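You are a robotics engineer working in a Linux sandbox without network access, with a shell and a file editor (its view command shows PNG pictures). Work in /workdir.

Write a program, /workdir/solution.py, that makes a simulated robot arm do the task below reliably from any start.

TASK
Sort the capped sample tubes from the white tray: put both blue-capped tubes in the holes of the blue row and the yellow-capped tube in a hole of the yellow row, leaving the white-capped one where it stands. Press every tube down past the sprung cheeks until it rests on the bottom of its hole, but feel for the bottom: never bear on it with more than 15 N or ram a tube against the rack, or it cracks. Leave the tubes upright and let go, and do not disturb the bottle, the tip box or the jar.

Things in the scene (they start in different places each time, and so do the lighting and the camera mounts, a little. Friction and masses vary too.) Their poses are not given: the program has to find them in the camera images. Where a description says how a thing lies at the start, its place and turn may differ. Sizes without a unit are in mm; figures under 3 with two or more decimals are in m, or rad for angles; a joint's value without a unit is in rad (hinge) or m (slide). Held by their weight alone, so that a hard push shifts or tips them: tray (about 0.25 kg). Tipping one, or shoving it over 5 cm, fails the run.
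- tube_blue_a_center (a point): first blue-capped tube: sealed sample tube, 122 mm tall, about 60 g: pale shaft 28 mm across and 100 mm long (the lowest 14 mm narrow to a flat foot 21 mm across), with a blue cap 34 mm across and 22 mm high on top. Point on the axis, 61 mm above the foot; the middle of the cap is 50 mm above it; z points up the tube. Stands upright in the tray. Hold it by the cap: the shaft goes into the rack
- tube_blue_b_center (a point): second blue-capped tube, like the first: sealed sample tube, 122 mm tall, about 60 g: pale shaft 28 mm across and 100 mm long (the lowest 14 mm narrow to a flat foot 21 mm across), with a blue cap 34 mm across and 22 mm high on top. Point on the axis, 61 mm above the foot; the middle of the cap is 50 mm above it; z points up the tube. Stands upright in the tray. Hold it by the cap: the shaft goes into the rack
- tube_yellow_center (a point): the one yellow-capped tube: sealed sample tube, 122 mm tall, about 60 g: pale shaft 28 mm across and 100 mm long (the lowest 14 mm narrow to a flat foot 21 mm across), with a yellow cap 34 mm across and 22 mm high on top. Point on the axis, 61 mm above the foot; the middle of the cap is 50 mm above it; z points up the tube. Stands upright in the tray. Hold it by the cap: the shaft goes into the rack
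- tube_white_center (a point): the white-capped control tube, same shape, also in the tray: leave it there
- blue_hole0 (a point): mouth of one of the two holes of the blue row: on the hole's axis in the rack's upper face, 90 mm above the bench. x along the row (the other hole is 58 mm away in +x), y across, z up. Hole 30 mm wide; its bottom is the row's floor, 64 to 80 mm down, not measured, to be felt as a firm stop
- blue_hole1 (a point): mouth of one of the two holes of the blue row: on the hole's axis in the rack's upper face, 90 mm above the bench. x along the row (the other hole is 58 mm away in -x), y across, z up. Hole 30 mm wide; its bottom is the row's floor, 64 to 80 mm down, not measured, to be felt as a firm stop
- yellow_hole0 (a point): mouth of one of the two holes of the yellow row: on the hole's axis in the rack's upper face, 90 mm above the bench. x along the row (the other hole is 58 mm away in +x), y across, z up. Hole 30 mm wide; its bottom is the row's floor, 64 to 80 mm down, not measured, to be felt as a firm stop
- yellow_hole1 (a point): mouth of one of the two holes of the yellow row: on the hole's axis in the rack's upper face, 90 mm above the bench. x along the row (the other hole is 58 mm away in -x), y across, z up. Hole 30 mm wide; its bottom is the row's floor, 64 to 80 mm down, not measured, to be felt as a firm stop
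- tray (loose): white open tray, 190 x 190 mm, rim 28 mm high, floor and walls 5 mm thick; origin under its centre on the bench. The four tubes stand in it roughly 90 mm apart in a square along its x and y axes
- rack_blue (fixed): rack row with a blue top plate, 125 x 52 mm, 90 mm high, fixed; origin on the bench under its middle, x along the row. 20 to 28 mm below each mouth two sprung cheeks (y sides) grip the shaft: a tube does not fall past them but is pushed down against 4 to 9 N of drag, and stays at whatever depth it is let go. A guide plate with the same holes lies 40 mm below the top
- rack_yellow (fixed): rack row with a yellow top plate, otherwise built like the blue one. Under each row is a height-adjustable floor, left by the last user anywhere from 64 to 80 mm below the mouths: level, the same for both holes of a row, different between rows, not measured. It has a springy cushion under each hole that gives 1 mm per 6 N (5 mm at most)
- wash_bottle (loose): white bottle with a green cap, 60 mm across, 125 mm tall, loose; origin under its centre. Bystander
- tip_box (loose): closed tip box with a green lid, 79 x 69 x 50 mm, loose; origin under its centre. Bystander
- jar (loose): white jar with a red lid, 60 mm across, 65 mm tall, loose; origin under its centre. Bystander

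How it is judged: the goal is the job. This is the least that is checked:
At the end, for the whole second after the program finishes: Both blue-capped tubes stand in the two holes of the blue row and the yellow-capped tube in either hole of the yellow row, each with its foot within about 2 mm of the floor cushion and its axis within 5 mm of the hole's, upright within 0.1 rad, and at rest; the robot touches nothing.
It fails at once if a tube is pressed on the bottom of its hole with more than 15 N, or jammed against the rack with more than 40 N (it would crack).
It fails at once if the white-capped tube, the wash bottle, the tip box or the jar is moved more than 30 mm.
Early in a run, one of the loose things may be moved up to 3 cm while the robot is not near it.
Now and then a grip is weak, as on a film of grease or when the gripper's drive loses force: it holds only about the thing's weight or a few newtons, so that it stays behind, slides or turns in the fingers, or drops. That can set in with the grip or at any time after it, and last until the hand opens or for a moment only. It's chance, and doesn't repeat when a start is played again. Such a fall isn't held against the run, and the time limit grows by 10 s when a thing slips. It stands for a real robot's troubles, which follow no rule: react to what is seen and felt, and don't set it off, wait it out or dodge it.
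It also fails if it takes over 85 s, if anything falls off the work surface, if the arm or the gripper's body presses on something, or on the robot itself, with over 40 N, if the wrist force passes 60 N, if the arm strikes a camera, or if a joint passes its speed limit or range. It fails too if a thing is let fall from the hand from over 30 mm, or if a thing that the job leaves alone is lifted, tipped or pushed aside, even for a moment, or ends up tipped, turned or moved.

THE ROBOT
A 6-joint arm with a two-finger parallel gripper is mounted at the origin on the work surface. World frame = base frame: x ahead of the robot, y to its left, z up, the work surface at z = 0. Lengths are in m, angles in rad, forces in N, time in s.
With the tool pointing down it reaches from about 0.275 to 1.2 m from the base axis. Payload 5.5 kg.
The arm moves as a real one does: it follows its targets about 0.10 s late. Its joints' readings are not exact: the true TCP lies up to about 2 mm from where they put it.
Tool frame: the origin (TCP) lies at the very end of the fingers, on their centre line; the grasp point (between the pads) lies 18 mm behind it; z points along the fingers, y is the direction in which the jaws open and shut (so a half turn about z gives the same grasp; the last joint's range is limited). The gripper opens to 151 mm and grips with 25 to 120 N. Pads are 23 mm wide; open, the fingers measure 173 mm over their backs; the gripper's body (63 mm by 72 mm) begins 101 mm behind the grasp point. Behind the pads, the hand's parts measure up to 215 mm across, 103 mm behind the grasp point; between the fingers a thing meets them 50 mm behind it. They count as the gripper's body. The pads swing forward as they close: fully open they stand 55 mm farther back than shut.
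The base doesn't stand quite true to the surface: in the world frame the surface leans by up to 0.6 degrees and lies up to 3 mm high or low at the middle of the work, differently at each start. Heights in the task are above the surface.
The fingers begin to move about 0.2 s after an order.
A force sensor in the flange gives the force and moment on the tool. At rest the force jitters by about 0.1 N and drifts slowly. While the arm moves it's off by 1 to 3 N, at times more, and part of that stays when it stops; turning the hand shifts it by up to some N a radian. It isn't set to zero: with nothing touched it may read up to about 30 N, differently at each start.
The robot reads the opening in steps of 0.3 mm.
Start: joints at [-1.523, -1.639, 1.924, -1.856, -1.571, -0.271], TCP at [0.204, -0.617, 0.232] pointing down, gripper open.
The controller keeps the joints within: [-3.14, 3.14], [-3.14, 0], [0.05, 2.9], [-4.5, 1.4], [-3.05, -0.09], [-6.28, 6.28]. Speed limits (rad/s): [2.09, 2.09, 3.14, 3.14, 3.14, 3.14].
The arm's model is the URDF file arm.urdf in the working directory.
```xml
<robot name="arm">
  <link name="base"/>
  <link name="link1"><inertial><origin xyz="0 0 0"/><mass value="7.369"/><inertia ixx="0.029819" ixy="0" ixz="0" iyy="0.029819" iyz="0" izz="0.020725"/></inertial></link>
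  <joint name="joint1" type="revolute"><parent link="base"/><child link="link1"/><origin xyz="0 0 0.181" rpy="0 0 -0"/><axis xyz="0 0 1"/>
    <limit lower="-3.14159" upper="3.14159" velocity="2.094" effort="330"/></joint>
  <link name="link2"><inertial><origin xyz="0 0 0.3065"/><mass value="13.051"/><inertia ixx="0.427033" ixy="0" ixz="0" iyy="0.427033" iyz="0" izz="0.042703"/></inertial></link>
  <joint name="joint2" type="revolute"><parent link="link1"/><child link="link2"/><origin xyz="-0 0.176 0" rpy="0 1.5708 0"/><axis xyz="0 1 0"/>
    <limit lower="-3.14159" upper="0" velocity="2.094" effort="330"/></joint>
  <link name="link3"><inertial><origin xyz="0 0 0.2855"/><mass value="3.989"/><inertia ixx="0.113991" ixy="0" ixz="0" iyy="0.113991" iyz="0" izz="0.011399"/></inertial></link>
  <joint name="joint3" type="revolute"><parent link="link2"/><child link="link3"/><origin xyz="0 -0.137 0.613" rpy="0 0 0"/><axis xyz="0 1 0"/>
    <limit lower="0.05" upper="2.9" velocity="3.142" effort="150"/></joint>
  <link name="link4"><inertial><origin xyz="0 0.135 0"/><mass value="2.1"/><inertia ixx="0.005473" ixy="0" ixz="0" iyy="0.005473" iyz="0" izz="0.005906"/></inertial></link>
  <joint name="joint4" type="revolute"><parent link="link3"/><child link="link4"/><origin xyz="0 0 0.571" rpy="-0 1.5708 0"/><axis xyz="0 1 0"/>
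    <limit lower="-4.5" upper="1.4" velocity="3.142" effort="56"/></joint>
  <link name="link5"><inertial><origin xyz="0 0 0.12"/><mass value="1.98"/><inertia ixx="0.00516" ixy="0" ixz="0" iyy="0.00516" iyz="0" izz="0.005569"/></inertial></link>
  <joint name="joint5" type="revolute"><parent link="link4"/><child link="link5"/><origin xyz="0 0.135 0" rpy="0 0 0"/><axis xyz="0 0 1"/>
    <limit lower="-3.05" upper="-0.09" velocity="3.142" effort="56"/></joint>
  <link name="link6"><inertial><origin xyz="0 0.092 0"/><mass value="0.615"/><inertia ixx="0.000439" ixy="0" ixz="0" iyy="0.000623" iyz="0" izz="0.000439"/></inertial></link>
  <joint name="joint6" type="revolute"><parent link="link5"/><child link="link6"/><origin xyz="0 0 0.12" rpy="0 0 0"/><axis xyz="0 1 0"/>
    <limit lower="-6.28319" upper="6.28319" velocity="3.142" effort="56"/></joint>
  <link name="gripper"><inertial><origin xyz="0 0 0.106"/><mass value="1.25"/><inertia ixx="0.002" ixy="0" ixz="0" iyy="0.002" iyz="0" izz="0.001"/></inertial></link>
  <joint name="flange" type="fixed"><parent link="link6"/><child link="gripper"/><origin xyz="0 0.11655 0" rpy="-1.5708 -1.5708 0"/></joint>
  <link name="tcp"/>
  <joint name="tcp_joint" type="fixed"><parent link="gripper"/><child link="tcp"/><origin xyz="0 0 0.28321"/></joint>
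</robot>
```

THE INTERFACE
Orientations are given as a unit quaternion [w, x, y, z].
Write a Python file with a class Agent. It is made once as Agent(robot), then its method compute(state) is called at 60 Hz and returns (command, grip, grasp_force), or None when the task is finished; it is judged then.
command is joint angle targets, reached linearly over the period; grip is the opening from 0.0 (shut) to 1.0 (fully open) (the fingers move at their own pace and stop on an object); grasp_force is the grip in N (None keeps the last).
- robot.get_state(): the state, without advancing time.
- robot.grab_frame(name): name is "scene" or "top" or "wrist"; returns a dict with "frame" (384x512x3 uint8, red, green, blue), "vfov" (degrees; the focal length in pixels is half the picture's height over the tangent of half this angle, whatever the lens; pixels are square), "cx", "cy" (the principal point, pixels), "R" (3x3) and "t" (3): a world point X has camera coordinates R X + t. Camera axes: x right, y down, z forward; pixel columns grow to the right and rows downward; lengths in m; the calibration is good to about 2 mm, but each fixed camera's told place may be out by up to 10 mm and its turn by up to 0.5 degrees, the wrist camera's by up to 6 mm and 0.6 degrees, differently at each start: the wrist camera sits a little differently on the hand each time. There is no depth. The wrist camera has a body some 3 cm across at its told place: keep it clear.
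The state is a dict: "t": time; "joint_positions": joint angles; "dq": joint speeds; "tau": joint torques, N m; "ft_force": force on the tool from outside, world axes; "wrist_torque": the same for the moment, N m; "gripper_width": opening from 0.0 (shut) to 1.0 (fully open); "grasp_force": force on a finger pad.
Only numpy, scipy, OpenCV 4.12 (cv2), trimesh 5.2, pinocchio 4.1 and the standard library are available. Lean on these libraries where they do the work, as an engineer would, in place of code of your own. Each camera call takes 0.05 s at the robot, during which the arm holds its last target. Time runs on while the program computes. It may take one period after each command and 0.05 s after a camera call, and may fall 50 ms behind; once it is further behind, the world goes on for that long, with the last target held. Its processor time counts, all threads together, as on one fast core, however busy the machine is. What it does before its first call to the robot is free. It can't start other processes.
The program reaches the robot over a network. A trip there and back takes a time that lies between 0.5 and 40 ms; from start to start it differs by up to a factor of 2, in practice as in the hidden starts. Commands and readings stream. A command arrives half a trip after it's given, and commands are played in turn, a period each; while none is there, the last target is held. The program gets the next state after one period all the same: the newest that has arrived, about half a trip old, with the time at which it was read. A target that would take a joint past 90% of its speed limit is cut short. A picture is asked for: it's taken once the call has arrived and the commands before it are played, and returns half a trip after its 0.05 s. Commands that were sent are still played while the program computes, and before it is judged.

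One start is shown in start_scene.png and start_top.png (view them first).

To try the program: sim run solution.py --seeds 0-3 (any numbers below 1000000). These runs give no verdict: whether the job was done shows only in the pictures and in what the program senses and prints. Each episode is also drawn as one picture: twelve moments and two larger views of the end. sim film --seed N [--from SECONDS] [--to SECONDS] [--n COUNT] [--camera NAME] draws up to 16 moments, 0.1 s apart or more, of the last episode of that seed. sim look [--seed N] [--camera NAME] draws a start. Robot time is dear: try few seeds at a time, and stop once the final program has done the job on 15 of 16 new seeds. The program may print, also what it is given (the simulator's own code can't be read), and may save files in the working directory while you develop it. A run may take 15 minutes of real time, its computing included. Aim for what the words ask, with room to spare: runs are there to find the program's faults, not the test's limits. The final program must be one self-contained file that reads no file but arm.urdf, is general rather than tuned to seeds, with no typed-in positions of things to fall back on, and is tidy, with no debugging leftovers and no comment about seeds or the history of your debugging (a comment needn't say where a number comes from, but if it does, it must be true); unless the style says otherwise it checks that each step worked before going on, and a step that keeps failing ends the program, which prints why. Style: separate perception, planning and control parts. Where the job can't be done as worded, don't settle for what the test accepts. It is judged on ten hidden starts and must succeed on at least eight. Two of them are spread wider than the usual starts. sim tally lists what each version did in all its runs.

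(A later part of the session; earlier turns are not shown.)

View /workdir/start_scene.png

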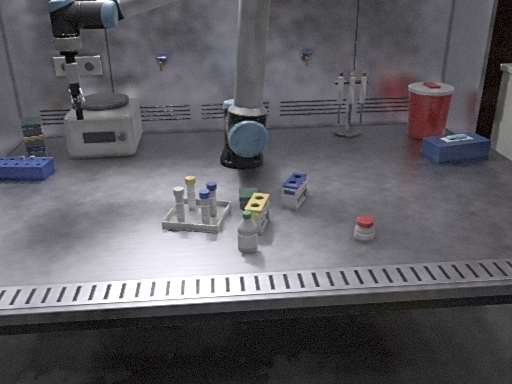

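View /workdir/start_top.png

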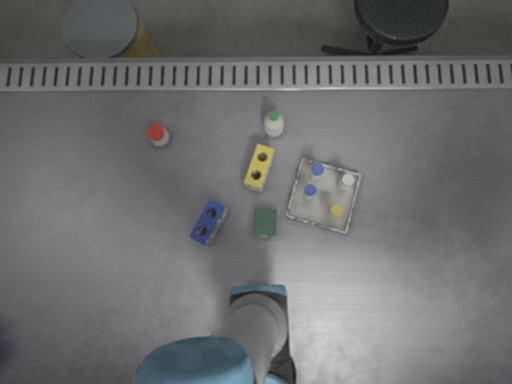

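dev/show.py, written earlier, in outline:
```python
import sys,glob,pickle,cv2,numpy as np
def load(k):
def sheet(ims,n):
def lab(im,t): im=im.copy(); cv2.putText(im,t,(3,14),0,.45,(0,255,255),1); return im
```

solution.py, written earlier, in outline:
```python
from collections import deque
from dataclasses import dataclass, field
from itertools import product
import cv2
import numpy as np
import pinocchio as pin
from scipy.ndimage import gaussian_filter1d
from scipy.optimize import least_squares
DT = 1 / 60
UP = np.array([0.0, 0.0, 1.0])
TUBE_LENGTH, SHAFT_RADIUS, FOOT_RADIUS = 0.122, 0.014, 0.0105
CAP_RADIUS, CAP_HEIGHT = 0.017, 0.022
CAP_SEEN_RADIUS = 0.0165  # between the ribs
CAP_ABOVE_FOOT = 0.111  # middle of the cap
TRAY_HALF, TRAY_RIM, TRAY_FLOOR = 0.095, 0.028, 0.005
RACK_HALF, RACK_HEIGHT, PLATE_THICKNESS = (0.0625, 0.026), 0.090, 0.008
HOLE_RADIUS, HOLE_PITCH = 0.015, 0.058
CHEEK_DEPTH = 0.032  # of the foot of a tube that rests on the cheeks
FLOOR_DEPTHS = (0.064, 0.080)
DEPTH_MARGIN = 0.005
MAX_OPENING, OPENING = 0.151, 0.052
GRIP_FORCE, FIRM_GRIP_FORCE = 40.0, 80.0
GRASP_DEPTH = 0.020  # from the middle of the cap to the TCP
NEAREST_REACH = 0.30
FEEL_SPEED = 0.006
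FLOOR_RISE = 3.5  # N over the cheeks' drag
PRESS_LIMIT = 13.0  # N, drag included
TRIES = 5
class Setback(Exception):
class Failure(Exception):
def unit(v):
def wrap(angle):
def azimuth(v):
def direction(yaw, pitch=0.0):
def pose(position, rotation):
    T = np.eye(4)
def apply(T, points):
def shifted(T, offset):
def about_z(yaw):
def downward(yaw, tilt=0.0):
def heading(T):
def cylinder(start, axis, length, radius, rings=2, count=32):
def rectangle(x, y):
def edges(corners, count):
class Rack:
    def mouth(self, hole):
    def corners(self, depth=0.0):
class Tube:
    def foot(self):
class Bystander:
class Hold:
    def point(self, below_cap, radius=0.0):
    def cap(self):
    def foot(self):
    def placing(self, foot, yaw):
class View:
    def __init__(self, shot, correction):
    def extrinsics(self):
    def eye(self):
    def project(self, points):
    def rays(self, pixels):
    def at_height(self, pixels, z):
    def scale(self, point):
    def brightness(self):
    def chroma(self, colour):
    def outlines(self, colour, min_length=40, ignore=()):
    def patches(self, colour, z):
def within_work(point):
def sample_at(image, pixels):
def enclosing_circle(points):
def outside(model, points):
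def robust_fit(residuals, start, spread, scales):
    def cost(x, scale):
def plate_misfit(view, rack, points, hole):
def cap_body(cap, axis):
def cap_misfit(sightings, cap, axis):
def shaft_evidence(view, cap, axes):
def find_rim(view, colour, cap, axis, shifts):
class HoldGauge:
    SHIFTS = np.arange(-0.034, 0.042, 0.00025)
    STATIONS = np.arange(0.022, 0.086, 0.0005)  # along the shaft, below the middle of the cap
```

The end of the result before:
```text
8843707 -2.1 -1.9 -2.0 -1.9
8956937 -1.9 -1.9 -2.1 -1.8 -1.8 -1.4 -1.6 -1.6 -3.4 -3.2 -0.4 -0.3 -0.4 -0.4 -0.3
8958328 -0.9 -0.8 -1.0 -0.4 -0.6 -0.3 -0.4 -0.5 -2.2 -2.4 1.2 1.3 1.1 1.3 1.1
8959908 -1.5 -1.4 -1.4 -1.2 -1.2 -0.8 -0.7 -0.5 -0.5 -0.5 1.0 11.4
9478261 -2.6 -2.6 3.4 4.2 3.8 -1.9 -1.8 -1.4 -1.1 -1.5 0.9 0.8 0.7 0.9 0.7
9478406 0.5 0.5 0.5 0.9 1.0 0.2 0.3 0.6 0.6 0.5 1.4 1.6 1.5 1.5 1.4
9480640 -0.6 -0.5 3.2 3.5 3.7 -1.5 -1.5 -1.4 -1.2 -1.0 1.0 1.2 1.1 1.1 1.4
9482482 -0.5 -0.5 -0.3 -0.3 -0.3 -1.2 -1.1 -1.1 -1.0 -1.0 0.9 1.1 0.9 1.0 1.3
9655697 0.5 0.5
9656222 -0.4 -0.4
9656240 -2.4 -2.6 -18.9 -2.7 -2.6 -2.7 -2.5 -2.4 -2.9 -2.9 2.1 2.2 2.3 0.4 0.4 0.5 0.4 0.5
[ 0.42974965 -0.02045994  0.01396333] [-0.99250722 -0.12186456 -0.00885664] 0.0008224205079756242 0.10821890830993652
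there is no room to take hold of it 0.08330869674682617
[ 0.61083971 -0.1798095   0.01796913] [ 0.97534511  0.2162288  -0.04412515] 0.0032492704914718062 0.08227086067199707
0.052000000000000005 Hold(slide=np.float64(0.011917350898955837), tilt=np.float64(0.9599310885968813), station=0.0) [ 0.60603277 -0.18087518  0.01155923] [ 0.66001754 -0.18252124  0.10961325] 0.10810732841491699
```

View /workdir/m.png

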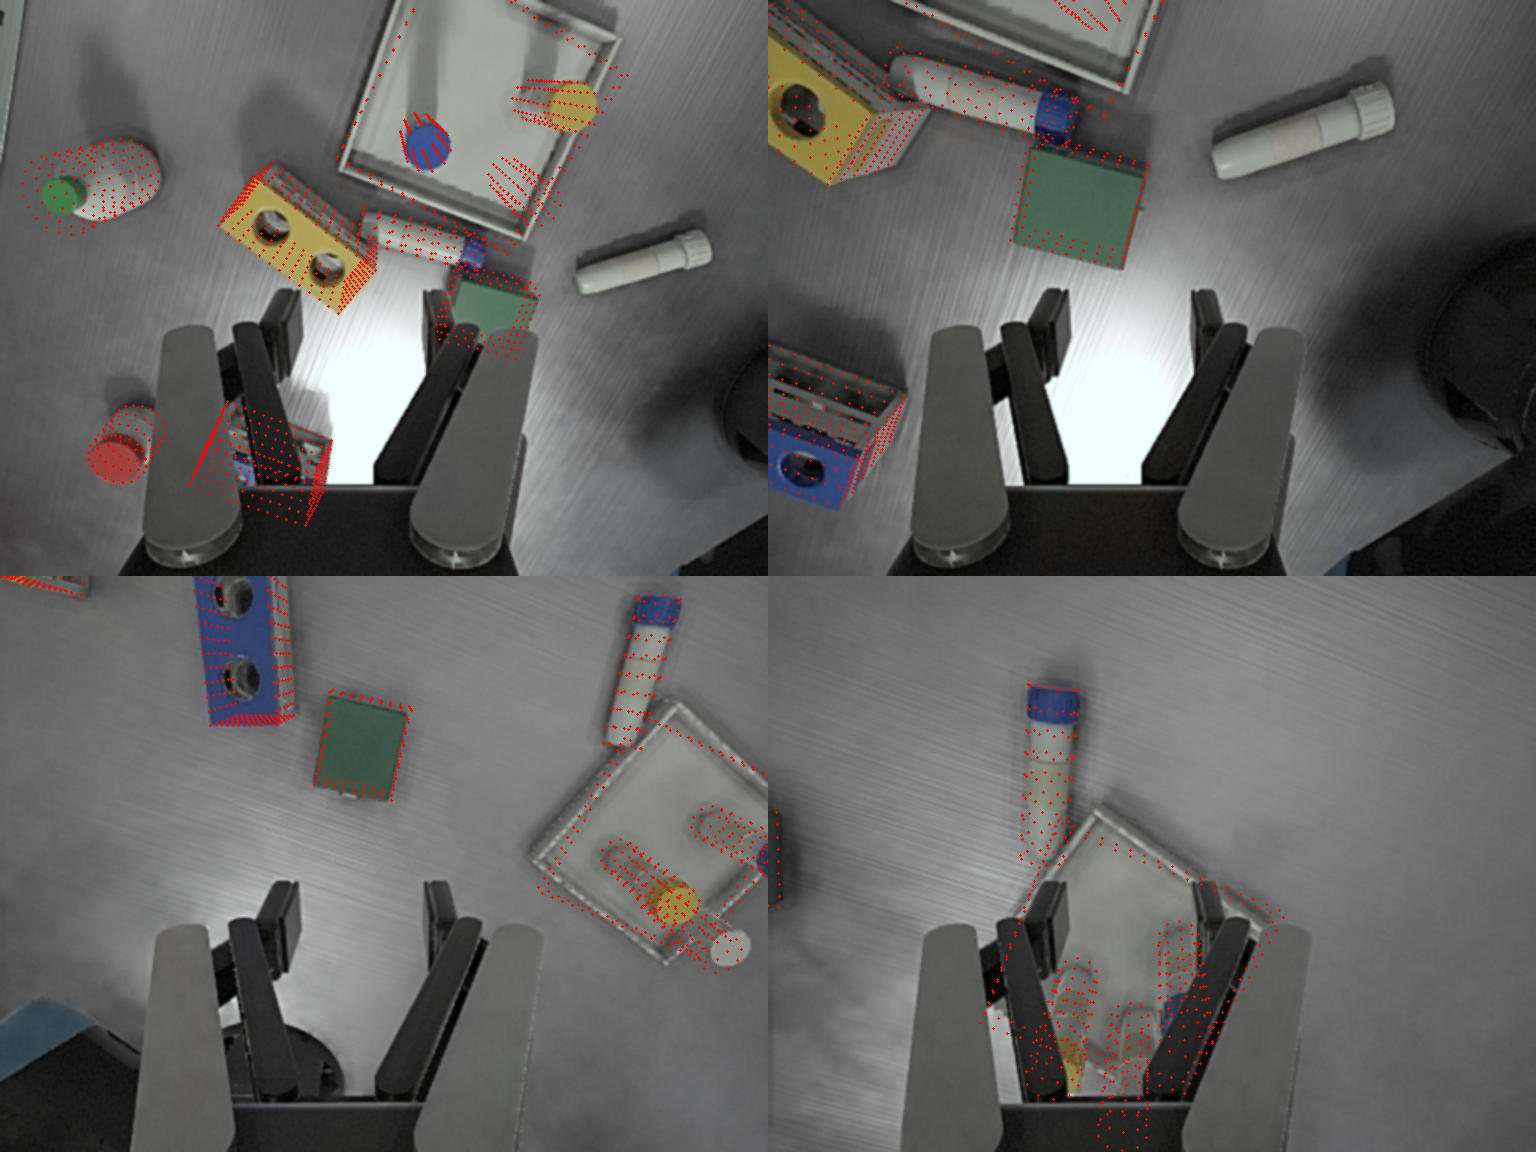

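```bash
cd /workdir; python - <<'E'
import sys; sys.path[:0]=['/workdir','/workdir/dev']
import solution as S, numpy as np, cv2
from show import *
D=load('9656240')
F=[f for f in D['shots'] if f['why'][0]=='grip']
for f in F[1:3]:
    v=S.View(f,f['corr']); print(v.chroma('blue')[1][194:240,258:268].mean(1).round(2))
cv2.imwrite('m.png',np.hstack([cv2.resize(f['frame'][150:290,200:330,::-1],None,fx=5,fy=5,interpolation=cv2.INTER_CUBIC) for f in F[1:3]]))
E
```

View /workdir/m.png

```text
[-0.03 -0.03 -0.03 -0.03 -0.03 -0.03 -0.03 -0.03 -0.03 -0.03 -0.02 -0.02
 -0.02 -0.02 -0.01 -0.01 -0.01 -0.    0.    0.01  0.02  0.03  0.04  0.06
  0.08  0.11  0.13  0.15  0.16  0.18  0.2   0.21  0.22  0.24  0.24  0.25
  0.26  0.26  0.26  0.26  0.27  0.26  0.26  0.26  0.25  0.25]
[-0.03 -0.03 -0.02 -0.02 -0.02 -0.01 -0.01 -0.01 -0.    0.    0.01  0.02
  0.04  0.06  0.08  0.1   0.12  0.14  0.15  0.17  0.19  0.2   0.21  0.22
  0.22  0.24  0.25  0.26  0.26  0.27  0.27  0.26  0.27  0.28  0.28  0.28
  0.28  0.28  0.29  0.29  0.29  0.28  0.28  0.28  0.28  0.28]
```

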